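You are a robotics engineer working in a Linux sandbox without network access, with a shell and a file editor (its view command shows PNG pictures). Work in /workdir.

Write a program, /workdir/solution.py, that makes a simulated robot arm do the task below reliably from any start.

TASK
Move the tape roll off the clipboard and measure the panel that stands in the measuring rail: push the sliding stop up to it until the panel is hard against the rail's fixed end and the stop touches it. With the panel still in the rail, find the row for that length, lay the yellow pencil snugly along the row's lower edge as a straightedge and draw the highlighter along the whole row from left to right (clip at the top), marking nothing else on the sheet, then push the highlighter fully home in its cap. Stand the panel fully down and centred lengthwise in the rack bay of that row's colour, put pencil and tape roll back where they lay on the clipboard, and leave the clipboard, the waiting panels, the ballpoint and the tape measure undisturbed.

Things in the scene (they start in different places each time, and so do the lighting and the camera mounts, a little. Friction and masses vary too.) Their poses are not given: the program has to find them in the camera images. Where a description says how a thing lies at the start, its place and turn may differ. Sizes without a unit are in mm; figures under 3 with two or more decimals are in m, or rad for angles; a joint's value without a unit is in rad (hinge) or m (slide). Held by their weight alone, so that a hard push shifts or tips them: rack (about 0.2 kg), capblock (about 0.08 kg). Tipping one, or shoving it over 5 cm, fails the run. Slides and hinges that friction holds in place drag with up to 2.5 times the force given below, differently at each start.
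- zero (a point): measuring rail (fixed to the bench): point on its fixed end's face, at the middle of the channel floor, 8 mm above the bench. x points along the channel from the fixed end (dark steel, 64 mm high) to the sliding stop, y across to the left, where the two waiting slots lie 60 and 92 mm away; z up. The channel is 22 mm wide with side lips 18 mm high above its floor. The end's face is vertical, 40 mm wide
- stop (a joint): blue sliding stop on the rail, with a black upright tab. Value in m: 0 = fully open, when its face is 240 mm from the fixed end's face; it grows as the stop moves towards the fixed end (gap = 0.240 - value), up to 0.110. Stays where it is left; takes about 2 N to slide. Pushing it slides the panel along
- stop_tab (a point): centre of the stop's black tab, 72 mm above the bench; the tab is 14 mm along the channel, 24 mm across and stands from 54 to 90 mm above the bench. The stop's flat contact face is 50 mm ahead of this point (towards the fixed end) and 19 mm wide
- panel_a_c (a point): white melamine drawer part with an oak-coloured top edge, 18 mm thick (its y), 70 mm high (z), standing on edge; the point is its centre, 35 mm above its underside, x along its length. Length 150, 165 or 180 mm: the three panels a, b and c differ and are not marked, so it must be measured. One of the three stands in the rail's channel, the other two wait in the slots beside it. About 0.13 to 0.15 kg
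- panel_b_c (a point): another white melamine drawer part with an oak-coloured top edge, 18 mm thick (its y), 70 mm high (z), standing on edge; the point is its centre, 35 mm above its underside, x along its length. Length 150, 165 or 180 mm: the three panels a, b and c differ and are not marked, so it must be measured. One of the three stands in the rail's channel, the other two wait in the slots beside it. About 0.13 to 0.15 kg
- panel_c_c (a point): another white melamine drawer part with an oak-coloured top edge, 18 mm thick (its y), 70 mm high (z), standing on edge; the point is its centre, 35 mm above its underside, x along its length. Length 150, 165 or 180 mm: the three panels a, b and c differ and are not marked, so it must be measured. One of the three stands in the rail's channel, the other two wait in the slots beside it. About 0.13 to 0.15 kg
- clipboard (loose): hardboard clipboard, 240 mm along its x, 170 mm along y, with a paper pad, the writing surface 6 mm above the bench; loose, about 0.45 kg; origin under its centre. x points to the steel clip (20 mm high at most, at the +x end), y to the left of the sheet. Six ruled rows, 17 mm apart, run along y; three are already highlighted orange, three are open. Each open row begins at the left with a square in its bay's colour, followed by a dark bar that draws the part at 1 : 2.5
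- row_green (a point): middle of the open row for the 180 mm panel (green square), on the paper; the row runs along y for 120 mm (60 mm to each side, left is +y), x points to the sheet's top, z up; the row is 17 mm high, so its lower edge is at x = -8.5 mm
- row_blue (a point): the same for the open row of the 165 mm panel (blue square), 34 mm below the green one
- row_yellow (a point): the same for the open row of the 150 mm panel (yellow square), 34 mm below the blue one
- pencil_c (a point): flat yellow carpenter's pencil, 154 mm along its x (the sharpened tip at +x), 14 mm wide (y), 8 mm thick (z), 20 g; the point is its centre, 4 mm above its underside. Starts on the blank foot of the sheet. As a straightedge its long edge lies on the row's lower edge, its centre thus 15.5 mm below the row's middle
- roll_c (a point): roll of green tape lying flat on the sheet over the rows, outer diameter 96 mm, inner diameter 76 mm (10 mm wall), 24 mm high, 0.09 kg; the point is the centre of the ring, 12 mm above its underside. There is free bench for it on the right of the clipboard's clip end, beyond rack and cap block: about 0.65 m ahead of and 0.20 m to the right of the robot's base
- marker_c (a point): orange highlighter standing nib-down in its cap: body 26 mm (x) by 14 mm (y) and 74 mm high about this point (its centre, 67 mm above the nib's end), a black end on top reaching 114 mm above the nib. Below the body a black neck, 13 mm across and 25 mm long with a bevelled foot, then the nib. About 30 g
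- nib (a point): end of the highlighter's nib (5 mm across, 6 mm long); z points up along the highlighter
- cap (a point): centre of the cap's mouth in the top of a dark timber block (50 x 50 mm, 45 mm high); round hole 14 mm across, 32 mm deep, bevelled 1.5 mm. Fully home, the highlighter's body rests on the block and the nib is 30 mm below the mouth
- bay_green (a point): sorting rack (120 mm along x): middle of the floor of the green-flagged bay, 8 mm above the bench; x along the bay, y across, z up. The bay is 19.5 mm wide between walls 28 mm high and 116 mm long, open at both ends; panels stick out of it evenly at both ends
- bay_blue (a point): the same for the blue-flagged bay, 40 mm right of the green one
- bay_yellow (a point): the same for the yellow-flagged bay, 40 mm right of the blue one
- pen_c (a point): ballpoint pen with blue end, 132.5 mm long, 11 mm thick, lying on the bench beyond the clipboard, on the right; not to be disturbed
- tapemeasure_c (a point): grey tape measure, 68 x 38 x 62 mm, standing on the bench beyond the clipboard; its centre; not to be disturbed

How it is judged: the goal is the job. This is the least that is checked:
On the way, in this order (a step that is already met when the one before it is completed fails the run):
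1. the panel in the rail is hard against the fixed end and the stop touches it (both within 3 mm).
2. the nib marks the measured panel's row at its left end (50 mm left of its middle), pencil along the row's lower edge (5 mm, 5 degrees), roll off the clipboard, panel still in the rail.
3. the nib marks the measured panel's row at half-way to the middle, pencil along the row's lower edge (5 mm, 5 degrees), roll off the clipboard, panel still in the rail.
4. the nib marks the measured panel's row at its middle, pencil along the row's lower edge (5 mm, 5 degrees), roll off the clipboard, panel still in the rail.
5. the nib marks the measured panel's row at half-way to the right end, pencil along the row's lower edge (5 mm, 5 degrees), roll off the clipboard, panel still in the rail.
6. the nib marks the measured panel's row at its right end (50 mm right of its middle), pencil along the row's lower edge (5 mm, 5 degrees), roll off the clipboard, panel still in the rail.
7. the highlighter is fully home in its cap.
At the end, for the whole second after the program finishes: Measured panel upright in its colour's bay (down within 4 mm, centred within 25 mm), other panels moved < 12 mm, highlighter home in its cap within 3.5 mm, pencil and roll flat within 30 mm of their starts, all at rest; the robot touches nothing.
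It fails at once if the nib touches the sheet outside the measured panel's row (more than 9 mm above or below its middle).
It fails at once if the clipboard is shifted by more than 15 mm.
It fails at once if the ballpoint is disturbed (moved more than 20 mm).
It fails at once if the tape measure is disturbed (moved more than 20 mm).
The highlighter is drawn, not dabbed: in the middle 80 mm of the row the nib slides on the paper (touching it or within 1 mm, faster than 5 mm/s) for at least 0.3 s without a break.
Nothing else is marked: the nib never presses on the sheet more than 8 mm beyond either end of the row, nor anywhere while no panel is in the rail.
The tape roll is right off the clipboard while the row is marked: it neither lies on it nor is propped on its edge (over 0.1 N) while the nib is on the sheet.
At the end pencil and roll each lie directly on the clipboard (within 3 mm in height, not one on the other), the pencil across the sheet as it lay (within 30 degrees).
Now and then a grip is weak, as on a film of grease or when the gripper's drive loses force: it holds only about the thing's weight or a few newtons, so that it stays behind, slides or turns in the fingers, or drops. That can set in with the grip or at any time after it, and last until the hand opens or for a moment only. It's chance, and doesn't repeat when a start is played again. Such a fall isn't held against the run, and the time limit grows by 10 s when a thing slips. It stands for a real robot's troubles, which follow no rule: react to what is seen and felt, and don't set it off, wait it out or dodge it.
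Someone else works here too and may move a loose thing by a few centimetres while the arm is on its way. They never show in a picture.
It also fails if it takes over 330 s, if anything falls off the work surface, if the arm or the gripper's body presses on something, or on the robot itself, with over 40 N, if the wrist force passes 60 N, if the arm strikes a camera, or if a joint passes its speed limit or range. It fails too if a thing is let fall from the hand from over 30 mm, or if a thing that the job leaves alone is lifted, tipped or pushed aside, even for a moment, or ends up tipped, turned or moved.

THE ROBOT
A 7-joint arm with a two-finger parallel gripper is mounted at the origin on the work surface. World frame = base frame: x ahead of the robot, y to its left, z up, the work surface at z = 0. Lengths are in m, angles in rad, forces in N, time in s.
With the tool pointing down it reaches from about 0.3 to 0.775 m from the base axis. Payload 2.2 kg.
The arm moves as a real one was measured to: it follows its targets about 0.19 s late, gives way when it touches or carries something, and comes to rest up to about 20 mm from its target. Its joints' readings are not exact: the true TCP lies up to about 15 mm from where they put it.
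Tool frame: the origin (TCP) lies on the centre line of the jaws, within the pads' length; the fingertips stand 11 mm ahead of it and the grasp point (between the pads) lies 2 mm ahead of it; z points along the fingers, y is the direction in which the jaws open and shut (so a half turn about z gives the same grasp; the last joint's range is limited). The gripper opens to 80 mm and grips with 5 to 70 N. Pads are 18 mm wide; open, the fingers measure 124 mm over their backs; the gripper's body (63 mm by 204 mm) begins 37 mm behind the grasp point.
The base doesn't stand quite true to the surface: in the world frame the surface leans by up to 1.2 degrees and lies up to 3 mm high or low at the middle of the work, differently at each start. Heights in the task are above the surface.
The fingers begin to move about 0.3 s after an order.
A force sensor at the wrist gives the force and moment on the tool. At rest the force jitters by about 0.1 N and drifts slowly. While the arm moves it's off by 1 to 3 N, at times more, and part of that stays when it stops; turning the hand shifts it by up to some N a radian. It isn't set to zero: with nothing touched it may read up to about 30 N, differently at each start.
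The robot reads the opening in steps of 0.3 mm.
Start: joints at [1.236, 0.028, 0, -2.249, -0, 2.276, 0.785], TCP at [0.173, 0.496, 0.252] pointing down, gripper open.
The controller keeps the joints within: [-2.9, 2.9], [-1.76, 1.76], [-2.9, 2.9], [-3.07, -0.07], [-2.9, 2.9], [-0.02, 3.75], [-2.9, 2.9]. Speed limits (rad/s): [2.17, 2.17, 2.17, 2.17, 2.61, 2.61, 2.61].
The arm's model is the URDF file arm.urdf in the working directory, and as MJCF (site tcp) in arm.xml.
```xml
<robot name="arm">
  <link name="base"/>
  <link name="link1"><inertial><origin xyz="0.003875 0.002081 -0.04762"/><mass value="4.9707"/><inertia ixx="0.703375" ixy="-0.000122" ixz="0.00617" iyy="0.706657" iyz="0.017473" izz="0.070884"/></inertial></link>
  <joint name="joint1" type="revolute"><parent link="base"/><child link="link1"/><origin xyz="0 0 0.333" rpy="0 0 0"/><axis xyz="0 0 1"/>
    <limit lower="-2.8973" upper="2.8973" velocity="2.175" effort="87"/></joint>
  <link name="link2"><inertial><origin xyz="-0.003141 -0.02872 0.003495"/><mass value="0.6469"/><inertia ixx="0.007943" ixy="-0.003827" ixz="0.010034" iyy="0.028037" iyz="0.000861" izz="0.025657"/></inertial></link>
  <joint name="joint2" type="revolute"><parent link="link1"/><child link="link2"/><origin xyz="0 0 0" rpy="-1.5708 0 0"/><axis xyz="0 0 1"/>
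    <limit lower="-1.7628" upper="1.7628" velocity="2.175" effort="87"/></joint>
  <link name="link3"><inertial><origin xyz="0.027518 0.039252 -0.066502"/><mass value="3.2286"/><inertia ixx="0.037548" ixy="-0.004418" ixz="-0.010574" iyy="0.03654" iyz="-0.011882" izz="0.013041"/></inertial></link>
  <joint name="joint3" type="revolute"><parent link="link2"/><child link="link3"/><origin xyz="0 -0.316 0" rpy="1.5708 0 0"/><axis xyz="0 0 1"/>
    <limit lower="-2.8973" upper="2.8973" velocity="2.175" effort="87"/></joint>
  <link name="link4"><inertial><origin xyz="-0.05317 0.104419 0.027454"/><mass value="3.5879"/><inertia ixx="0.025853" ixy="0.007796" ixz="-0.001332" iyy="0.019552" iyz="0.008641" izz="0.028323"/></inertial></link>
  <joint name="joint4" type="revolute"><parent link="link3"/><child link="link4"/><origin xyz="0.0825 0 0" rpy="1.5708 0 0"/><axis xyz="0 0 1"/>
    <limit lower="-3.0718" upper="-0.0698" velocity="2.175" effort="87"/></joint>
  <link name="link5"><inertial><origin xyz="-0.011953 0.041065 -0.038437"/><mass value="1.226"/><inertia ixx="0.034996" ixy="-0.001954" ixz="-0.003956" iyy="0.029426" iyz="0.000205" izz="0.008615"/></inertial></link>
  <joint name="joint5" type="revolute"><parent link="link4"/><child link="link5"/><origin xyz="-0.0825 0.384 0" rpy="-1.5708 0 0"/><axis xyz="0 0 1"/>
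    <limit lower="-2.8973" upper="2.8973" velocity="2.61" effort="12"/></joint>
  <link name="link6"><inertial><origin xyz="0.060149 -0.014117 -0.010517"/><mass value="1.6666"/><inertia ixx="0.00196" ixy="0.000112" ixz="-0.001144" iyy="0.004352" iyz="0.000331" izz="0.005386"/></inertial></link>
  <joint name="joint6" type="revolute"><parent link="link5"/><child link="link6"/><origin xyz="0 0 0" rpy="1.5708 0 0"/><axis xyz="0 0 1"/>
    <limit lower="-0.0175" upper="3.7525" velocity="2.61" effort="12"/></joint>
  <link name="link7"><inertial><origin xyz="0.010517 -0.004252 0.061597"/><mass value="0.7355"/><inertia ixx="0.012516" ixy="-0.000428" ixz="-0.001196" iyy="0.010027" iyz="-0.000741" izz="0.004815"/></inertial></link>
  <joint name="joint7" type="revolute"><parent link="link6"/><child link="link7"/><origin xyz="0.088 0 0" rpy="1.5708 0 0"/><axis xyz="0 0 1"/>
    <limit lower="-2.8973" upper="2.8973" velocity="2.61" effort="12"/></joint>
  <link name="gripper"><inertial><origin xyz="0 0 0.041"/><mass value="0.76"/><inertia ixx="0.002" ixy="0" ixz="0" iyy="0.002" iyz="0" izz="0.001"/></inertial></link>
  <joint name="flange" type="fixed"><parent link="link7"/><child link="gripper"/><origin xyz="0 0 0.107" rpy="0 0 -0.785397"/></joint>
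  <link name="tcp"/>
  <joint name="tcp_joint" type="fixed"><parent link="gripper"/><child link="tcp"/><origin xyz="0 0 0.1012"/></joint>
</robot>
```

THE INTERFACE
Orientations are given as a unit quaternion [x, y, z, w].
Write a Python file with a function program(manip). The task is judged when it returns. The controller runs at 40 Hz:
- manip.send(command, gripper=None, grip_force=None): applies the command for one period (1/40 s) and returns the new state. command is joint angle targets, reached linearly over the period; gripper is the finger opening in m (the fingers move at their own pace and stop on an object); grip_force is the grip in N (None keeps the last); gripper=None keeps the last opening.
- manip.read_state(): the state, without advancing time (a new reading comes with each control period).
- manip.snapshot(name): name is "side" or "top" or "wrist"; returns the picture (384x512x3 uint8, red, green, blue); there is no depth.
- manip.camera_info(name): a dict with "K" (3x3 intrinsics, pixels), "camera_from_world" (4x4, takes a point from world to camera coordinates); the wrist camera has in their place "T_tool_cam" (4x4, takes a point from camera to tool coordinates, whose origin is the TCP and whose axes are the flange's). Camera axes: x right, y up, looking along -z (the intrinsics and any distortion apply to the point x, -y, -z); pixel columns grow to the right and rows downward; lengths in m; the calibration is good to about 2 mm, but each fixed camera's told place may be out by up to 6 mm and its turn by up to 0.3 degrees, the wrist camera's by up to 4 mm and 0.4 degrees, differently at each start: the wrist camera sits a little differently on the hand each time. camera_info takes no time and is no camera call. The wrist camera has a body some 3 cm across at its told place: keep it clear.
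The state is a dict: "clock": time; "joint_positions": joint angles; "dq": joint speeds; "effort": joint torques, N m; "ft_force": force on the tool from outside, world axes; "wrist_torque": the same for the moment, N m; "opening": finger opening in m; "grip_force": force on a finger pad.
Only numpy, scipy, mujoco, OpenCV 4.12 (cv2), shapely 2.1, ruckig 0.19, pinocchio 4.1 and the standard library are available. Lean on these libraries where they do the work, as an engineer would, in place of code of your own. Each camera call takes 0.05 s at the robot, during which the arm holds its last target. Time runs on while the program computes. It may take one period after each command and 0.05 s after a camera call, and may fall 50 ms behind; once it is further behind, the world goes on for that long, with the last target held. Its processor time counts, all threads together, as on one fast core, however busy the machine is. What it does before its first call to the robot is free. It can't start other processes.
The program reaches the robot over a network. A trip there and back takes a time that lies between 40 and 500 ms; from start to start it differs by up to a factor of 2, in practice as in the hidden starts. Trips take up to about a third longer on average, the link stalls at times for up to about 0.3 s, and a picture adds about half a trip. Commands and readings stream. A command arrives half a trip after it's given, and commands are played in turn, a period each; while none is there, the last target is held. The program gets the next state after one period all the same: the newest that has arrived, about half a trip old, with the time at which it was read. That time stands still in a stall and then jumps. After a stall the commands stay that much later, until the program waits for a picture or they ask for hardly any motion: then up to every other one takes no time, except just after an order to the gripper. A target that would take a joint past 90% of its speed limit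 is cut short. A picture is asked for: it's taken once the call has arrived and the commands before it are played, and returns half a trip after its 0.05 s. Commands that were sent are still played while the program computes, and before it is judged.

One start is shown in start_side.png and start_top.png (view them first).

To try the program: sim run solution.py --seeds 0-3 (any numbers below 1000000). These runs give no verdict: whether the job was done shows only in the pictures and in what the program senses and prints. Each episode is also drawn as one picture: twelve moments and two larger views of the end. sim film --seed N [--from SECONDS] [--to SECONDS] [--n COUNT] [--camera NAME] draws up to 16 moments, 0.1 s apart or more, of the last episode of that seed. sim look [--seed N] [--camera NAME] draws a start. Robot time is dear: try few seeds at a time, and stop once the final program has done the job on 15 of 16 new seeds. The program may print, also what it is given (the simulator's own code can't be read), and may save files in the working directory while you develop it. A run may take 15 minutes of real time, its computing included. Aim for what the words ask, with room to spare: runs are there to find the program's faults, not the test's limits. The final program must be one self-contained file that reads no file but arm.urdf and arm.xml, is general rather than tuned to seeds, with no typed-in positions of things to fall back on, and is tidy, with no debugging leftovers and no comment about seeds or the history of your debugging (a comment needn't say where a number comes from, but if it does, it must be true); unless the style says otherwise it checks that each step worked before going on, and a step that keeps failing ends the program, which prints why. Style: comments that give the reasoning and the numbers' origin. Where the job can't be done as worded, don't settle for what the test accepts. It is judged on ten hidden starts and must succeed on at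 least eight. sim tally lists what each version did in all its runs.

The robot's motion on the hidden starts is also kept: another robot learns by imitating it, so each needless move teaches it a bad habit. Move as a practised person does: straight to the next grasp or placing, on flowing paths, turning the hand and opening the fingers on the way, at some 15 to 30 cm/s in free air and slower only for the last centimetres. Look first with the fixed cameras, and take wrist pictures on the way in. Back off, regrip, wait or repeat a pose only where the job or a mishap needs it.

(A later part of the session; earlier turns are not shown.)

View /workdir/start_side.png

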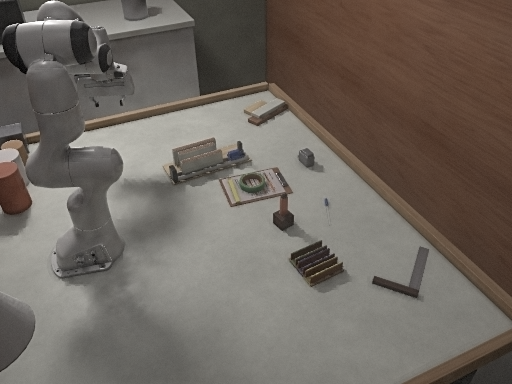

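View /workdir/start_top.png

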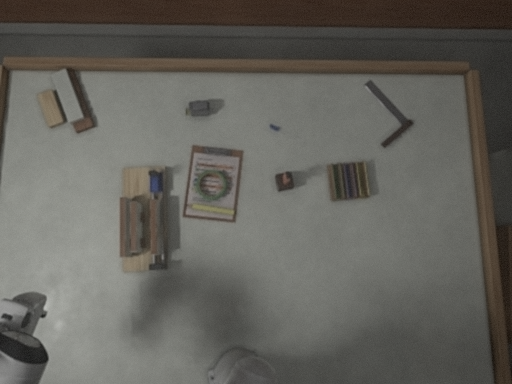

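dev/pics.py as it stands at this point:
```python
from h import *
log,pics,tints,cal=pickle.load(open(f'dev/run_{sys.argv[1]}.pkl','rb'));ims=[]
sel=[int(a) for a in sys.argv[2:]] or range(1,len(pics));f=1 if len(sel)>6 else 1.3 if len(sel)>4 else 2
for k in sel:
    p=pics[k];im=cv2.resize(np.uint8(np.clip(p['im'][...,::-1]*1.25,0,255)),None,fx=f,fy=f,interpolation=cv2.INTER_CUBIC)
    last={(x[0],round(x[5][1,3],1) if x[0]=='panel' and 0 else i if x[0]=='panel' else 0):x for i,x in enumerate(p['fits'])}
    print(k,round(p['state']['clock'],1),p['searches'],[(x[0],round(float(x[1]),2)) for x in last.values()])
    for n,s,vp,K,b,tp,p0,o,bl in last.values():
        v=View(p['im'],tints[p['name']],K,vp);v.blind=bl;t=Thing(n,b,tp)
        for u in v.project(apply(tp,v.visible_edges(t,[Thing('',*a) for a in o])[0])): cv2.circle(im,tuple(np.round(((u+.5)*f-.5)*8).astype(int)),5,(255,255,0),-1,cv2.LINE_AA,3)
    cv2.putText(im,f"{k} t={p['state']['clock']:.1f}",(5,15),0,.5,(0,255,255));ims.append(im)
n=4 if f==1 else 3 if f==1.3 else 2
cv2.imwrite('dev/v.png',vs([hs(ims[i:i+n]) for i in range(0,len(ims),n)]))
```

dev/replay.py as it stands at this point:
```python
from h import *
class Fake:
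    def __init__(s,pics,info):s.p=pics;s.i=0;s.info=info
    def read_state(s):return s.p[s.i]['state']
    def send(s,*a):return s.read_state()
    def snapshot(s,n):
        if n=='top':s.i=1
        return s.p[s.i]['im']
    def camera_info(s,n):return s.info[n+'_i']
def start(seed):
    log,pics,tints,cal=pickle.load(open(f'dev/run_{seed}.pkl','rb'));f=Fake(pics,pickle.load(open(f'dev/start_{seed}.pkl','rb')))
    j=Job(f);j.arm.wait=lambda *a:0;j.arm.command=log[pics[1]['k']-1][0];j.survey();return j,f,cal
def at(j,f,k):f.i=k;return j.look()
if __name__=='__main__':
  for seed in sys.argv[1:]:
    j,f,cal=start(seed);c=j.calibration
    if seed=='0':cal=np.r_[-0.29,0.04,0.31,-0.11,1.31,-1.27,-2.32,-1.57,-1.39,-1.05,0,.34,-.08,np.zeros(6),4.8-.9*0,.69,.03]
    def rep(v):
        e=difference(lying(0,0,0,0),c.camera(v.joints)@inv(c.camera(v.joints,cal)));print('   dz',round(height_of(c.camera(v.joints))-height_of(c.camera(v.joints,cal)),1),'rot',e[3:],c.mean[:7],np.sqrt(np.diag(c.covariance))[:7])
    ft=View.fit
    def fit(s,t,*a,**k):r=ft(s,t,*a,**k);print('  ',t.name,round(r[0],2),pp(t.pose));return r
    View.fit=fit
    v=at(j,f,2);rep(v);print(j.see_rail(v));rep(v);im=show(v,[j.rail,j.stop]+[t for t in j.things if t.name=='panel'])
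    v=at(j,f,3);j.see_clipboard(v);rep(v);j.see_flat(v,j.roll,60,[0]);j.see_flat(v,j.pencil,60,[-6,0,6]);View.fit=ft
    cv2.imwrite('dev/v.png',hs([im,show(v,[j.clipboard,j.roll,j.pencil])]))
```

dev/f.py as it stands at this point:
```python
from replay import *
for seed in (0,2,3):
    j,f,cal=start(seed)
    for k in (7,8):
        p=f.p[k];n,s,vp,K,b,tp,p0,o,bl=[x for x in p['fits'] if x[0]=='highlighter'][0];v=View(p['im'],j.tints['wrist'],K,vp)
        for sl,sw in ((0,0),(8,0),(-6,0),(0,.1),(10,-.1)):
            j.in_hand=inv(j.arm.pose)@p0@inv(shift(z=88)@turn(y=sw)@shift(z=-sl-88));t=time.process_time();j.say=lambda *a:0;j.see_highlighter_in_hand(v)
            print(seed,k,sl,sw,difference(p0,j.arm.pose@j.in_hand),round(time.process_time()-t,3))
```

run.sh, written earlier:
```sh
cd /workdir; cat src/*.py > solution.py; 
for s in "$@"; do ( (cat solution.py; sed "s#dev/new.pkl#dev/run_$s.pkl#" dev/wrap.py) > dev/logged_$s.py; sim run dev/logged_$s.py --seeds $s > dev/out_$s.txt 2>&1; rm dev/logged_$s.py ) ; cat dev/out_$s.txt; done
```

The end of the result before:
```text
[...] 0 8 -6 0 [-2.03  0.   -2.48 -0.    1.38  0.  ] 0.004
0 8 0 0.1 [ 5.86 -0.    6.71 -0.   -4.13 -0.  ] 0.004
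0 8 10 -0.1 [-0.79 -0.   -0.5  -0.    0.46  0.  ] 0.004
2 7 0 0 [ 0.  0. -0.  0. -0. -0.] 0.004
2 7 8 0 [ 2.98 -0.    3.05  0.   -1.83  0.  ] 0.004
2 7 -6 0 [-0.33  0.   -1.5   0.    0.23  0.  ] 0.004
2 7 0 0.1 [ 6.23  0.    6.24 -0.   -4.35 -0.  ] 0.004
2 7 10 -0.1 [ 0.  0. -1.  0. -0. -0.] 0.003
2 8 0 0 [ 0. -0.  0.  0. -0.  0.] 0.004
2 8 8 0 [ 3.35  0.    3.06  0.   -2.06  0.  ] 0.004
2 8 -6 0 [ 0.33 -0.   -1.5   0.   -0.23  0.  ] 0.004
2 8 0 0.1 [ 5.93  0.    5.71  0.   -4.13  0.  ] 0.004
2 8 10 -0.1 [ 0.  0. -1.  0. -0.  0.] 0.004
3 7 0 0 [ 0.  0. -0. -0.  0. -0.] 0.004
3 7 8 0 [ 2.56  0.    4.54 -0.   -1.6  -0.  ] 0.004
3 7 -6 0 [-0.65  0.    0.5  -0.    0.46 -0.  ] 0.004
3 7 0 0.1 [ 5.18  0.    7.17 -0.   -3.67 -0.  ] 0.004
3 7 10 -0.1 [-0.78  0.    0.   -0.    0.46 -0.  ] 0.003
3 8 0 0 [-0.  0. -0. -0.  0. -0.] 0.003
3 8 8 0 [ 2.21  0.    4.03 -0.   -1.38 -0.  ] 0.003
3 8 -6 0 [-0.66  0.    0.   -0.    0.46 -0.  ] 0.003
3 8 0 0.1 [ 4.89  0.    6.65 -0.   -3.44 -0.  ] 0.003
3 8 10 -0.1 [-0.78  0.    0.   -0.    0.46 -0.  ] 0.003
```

```bash
cd /workdir && time bash dev/run.sh 1 4
```

```text
seed 1: ran (75.12 s, 1.86 s of it while the program computed)
  peaks (forces smoothed over 0.04 s; joint_speed as a share of its limit): {'wrist_N': 12.01, 'joint_speed': 0.66}
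  printed:
      7.3 s  stop home with 11 N at 150.1 mm: the 150 mm panel, yellow
     23.4 s  pencil lies -0.3 mm across, -0.1 mm along, -0.1 degrees from its place
     34.6 s  stroke pressed with 1.0 to 2.6 N, ending +0.5 mm short, -0.4 mm up
     40.4 s  highlighter home (-1.1 mm)
     51.6 s  the panel caught on the bay's wall
     55.8 s  panel in the yellow bay, -1.5 mm from its middle, -3.5 mm up
     63.7 s  pencil lies -0.4 mm across, +1.1 mm along, -0.0 degrees from its place
     73.5 s  tape roll back, 1.9 mm from its place
     73.5 s  done
    cal [0.21, 0.43, 0.33, 0.11, 1.28, -1.23, -2.63, 3.12, -0.52, -1.58, 0.11, 0.08, 0.12, 0.77, -0.18, 1.07]
seed 1 drawn, picture: /workdir/pics/film_38_1.png
1 run
seed 4: ran (78.23 s, 1.82 s of it while the program computed)
  peaks (forces smoothed over 0.04 s; joint_speed as a share of its limit): {'wrist_N': 12.74, 'joint_speed': 0.65}
  printed:
      8.8 s  stop home with 12 N at 178.8 mm: the 180 mm panel, green
     26.1 s  pencil lies -0.5 mm across, -0.3 mm along, +0.2 degrees from its place
     38.6 s  stroke pressed with 3.4 to 2.8 N, ending +1.3 mm short, -0.4 mm up
     44.7 s  highlighter home (+0.4 mm)
     58.6 s  panel in the green bay, +0.0 mm from its middle, -2.2 mm up
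     66.4 s  pencil lies -2.0 mm across, +1.1 mm along, +0.2 degrees from its place
     76.7 s  tape roll back, 1.8 mm from its place
     76.7 s  done
    cal [0.06, 0.43, 0.24, -0.02, 1.16, -1.04, -2.31, 0.23, 2.93, -4.52, 0.17, 0.09, 0.03, 3.05, -0.32, 0.74]
seed 4 drawn, picture: /workdir/pics/film_39_4.png
1 run

real	3m14.888s
user	0m0.084s
sys	0m0.028s
```

```bash
cd /workdir && python3 dev/pics.py 1 10 11 12; cat > dev/f.py <<'E'
from replay import *
log,pics,tints,cal=pickle.load(open(f'dev/run_{sys.argv[1]}.pkl','rb'))
k=[i for i,p in enumerate(pics) if any(x[0]=='rack' for x in p['fits'])][0];p=pics[k]
for x in p['fits']:print(x[0],x[1],difference(x[6],x[5]))
R=[x for x in p['fits'] if x[0]=='rack'][0][5]
for l in log[p['k']:pics[k+1]['k']:5]:print(round(l[1]['clock'],2),difference(R@DOWN,l[2])*[1,-1,-1,1,-1,-1],difference(R@DOWN,l[3])*[1,-1,-1,1,-1,-1],l[1]['ft_force']-l[4],np.array(l[1]['wrist_torque']))
E
python3 dev/f.py 1
```

View /workdir/dev/v.png

```text
10 43.6 [('panel', 0.87)] [('panel', 1.0)]
11 49.8 [('rack', 0.78)] [('panel', 1.0), ('rack', 0.97)]
12 55.8 [] [('panel', 1.0)]
panel 1.0 [ 1.35  0.45 -1.41 -0.   -1.29 -0.02]
rack 0.9745515183552419 [ 1.04  0.42  1.08 -0.63  0.02  1.23]
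49.9 [ -7.5  -31.99 120.21   0.78  -0.04  -1.24] [ -6.19 -32.83 119.2    0.63  -0.19  -1.21] [-0.15 -0.08  1.46] [-0.01  0.01 -0.09]
50.05 [ -6.2  -33.37 116.9    0.76  -0.04  -1.05] [ -6.17 -32.85 119.23   0.63  -0.19  -1.22] [-0.14 -0.09  1.29] [ 0.01  0.03 -0.08]
50.15 [ -2.72 -37.08 107.99   0.69  -0.03  -0.54] [ -6.2  -32.83 119.18   0.63  -0.19  -1.22] [-0.07 -0.08  1.29] [-0.    0.05 -0.08]
50.28 [  0.2  -40.2  100.52   0.64  -0.03  -0.11] [ -5.38 -33.79 116.08   0.68  -0.08  -1.02] [-0.31  0.67  1.99] [ 0.05  0.1  -0.09]
50.42 [  0.75 -40.79  99.11   0.63  -0.03  -0.03] [ -1.47 -37.93 106.4    0.6   -0.08  -0.4 ] [-0.17  0.04  1.69] [-0.    0.03 -0.07]
50.54 [  0.75 -40.78  98.97   0.63  -0.03  -0.03] [  1.12 -40.7  100.04   0.56  -0.08  -0.05] [ 0.24 -0.17  0.36] [-0.03 -0.   -0.06]
50.66 [  0.75 -40.77  98.14   0.63  -0.03  -0.03] [  1.54 -41.21  98.98   0.56  -0.07  -0.01] [-0.05  0.17  1.59] [ 0.    0.04 -0.08]
50.78 [  0.75 -40.75  96.23   0.63  -0.03  -0.03] [  1.56 -41.22  98.95   0.56  -0.07  -0.01] [0.05 0.01 1.43] [ 0.01  0.03 -0.08]
50.92 [  0.75 -40.72  93.18   0.63  -0.03  -0.03] [  1.45 -41.12  98.28   0.59  -0.05  -0.01] [0.27 0.16 1.54] [-0.02  0.03 -0.11]
51.05 [  0.75 -40.68  89.13   0.63  -0.03  -0.03] [  1.43 -41.01  96.34   0.59  -0.05  -0.  ] [-0.24  0.14  1.49] [ 0.    0.02 -0.05]
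51.17 [  0.75 -40.62  84.41   0.63  -0.03  -0.03] [  1.32 -40.94  93.25   0.6   -0.06  -0.01] [-0.28  0.61  1.32] [ 0.01  0.03 -0.09]
51.3 [  0.76 -40.58  80.18   0.63  -0.03  -0.03] [  1.51 -41.22  92.4    0.56  -0.11  -0.02] [-2.22  2.15  6.87] [ 0.44  0.44 -0.1 ]
51.42 [  0.76 -40.56  78.94   0.63  -0.03  -0.03] [  1.53 -41.21  92.33   0.55  -0.11  -0.03] [-3.27  3.37 10.46] [ 0.7   0.7  -0.11]
51.55 [  0.76 -40.56  78.94   0.63  -0.03  -0.03] [  1.54 -41.28  92.34   0.54  -0.11  -0.03] [-3.29  3.31 10.15] [ 0.75  0.75 -0.08]
51.67 [  0.76 -40.56  78.97   0.63  -0.03  -0.03] [  1.54 -41.25  92.33   0.54  -0.11  -0.03] [-3.72  3.68 10.34] [ 0.75  0.77 -0.09]
51.8 [  0.75 -40.35  83.26   0.63  -0.03  -0.03] [  1.54 -41.25  92.34   0.54  -0.11  -0.03] [-3.32  3.47 10.22] [ 0.77  0.74 -0.1 ]
51.92 [  0.75 -39.88  92.69   0.63  -0.03  -0.03] [  1.57 -41.27  92.42   0.54  -0.12  -0.03] [-2.33  2.44  7.23] [ 0.54  0.48 -0.08]
52.02 [  0.75 -39.67  97.08   0.63  -0.03  -0.03] [  1.57 -41.28  92.89   0.52  -0.14  -0.03] [-0.24 -0.5   0.91] [-0.03  0.01 -0.09]
52.17 [  0.75 -39.66  97.12   0.63  -0.03  -0.03] [  0.45 -39.85  96.17   0.68   0.03  -0.06] [-0.46  0.24  1.71] [ 0.    0.04 -0.08]
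52.3 [  0.75 -39.66  97.12   0.63  -0.03  -0.03] [  0.25 -39.29  96.49   0.73   0.09  -0.07] [-0.35  0.33  0.61] [ 0.01  0.05 -0.09]
52.42 [  0.75 -39.66  97.09   0.63  -0.03  -0.03] [  0.4  -39.27  96.76   0.71   0.06  -0.06] [0.11 0.13 0.94] [-0.01  0.03 -0.1 ]
52.55 [  0.75 -39.66  96.54   0.63  -0.03  -0.03] [  0.54 -39.38  97.18   0.69   0.03  -0.07] [ 0.18 -0.03  1.23] [-0.02  0.03 -0.09]
52.67 [  0.75 -39.64  94.95   0.63  -0.03  -0.03] [  0.56 -39.42  97.31   0.68   0.02  -0.07] [ 0.14 -0.07  0.93] [-0.01  0.04 -0.09]
52.8 [  0.75 -39.61  92.13   0.63  -0.03  -0.03] [  0.49 -39.32  96.99   0.68   0.02  -0.07] [-0.2   0.44  1.59] [-0.    0.03 -0.08]
52.91 [  0.75 -39.56  88.22   0.63  -0.03  -0.03] [  0.63 -39.37  95.4    0.65  -0.03  -0.07] [-0.03  0.61  1.36] [-0.02  0.04 -0.09]
53.05 [  0.75 -39.51  83.54   0.63  -0.03  -0.03] [  0.87 -39.35  91.53   0.62  -0.05  -0.03] [-0.58  0.54  1.25] [-0.01  0.04 -0.08]
53.17 [  0.76 -39.46  78.57   0.63  -0.03  -0.03] [  1.04 -39.43  87.07   0.61  -0.06  -0.02] [0.31 0.13 1.34] [ 0.01  0.04 -0.09]
53.29 [  0.76 -39.41  73.8    0.63  -0.03  -0.03] [  1.13 -39.5   82.44   0.61  -0.07  -0.02] [-0.59  0.27  2.03] [-0.    0.04 -0.09]
53.42 [  0.76 -39.36  69.73   0.63  -0.03  -0.03] [  1.14 -39.53  77.42   0.61  -0.07  -0.02] [-0.64  0.2   1.75] [-0.01  0.02 -0.09]
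53.55 [  0.76 -39.33  66.71   0.63  -0.03  -0.03] [  1.22 -39.55  72.66   0.61  -0.07  -0.02] [0.09 0.76 0.81] [-0.    0.03 -0.07]
53.67 [  0.76 -39.31  64.9    0.63  -0.03  -0.03] [  1.25 -39.55  69.08   0.6   -0.07  -0.02] [0.06 0.05 1.45] [-0.02  0.02 -0.06]
53.78 [  0.76 -39.3   64.2    0.63  -0.03  -0.03] [  1.3  -39.57  66.86   0.6   -0.07  -0.02] [-0.32  0.39  0.83] [-0.02  0.04 -0.08]
53.92 [  0.76 -39.3   64.13   0.63  -0.03  -0.03] [  1.34 -39.53  65.27   0.61  -0.06  -0.02] [-0.06 -0.22  1.09] [-0.    0.03 -0.08]
54.04 [  0.76 -39.3   64.13   0.63  -0.03  -0.03] [  1.37 -39.56  64.93   0.61  -0.07  -0.01] [-0.25  0.07  1.54] [ 0.03  0.04 -0.07]
54.17 [  0.76 -39.3   64.13   0.63  -0.03  -0.03] [  1.42 -39.63  64.97   0.6   -0.07  -0.01] [-0.12  0.02  1.22] [-0.    0.02 -0.09]
54.3 [  0.76 -39.3   64.13   0.63  -0.03  -0.03] [  1.41 -39.63  64.95   0.6   -0.07  -0.02] [-0.18 -0.14  1.44] [ 0.01  0.03 -0.07]
54.42 [  0.76 -39.3   64.13   0.63  -0.03  -0.03] [  1.41 -39.62  64.95   0.6   -0.07  -0.02] [-0.38  0.16  1.42] [-0.    0.03 -0.08]
54.55 [  0.76 -39.3   64.13   0.63  -0.03  -0.03] [  1.54 -39.78  65.07   0.58  -0.09  -0.02] [-0.23 -0.13  2.73] [ 0.01  0.03 -0.1 ]
54.67 [  0.76 -39.3   64.35   0.63  -0.03  -0.03] [  1.85 -40.06  65.34   0.55  -0.13  -0.02] [0.29 0.12 2.51] [-0.01  0.03 -0.08]
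54.79 [  0.76 -39.38  71.56   0.63  -0.03  -0.03] [  1.79 -39.98  65.14   0.56  -0.11  -0.02] [-0.05  0.19  2.61] [-0.    0.06 -0.09]
54.91 [  0.75 -39.6   91.76   0.63  -0.03  -0.03] [  1.9  -40.08  65.24   0.55  -0.12  -0.02] [ 0.2  -0.23  2.11] [-0.01  0.02 -0.1 ]
55.02 [  0.74 -39.91 119.52   0.63  -0.03  -0.03] [  2.23 -40.67  71.58   0.52  -0.13  -0.03] [0.03 0.71 1.93] [-0.02  0.02 -0.07]
55.17 [  0.73 -40.18 144.22   0.63  -0.03  -0.03] [  1.86 -41.04  98.99   0.61   0.01  -0.09] [-1.01 -0.69  1.48] [ 0.01  0.03 -0.1 ]
55.29 [  0.72 -40.33 157.23   0.63  -0.03  -0.03] [  1.6  -40.8  127.39   0.65   0.06  -0.1 ] [1.76 0.39 4.06] [-0.02  0.03 -0.09]
55.42 [  0.72 -40.35 159.12   0.63  -0.03  -0.03] [  0.78 -40.07 151.6    0.66   0.05  -0.09] [ 0.09 -0.74  5.74] [ 0.01  0.05 -0.08]
55.53 [  0.72 -40.35 159.12   0.63  -0.03  -0.03] [  0.45 -39.78 161.44   0.64   0.02  -0.09] [ 0.29 -0.03  3.51] [ 0.    0.02 -0.09]
```

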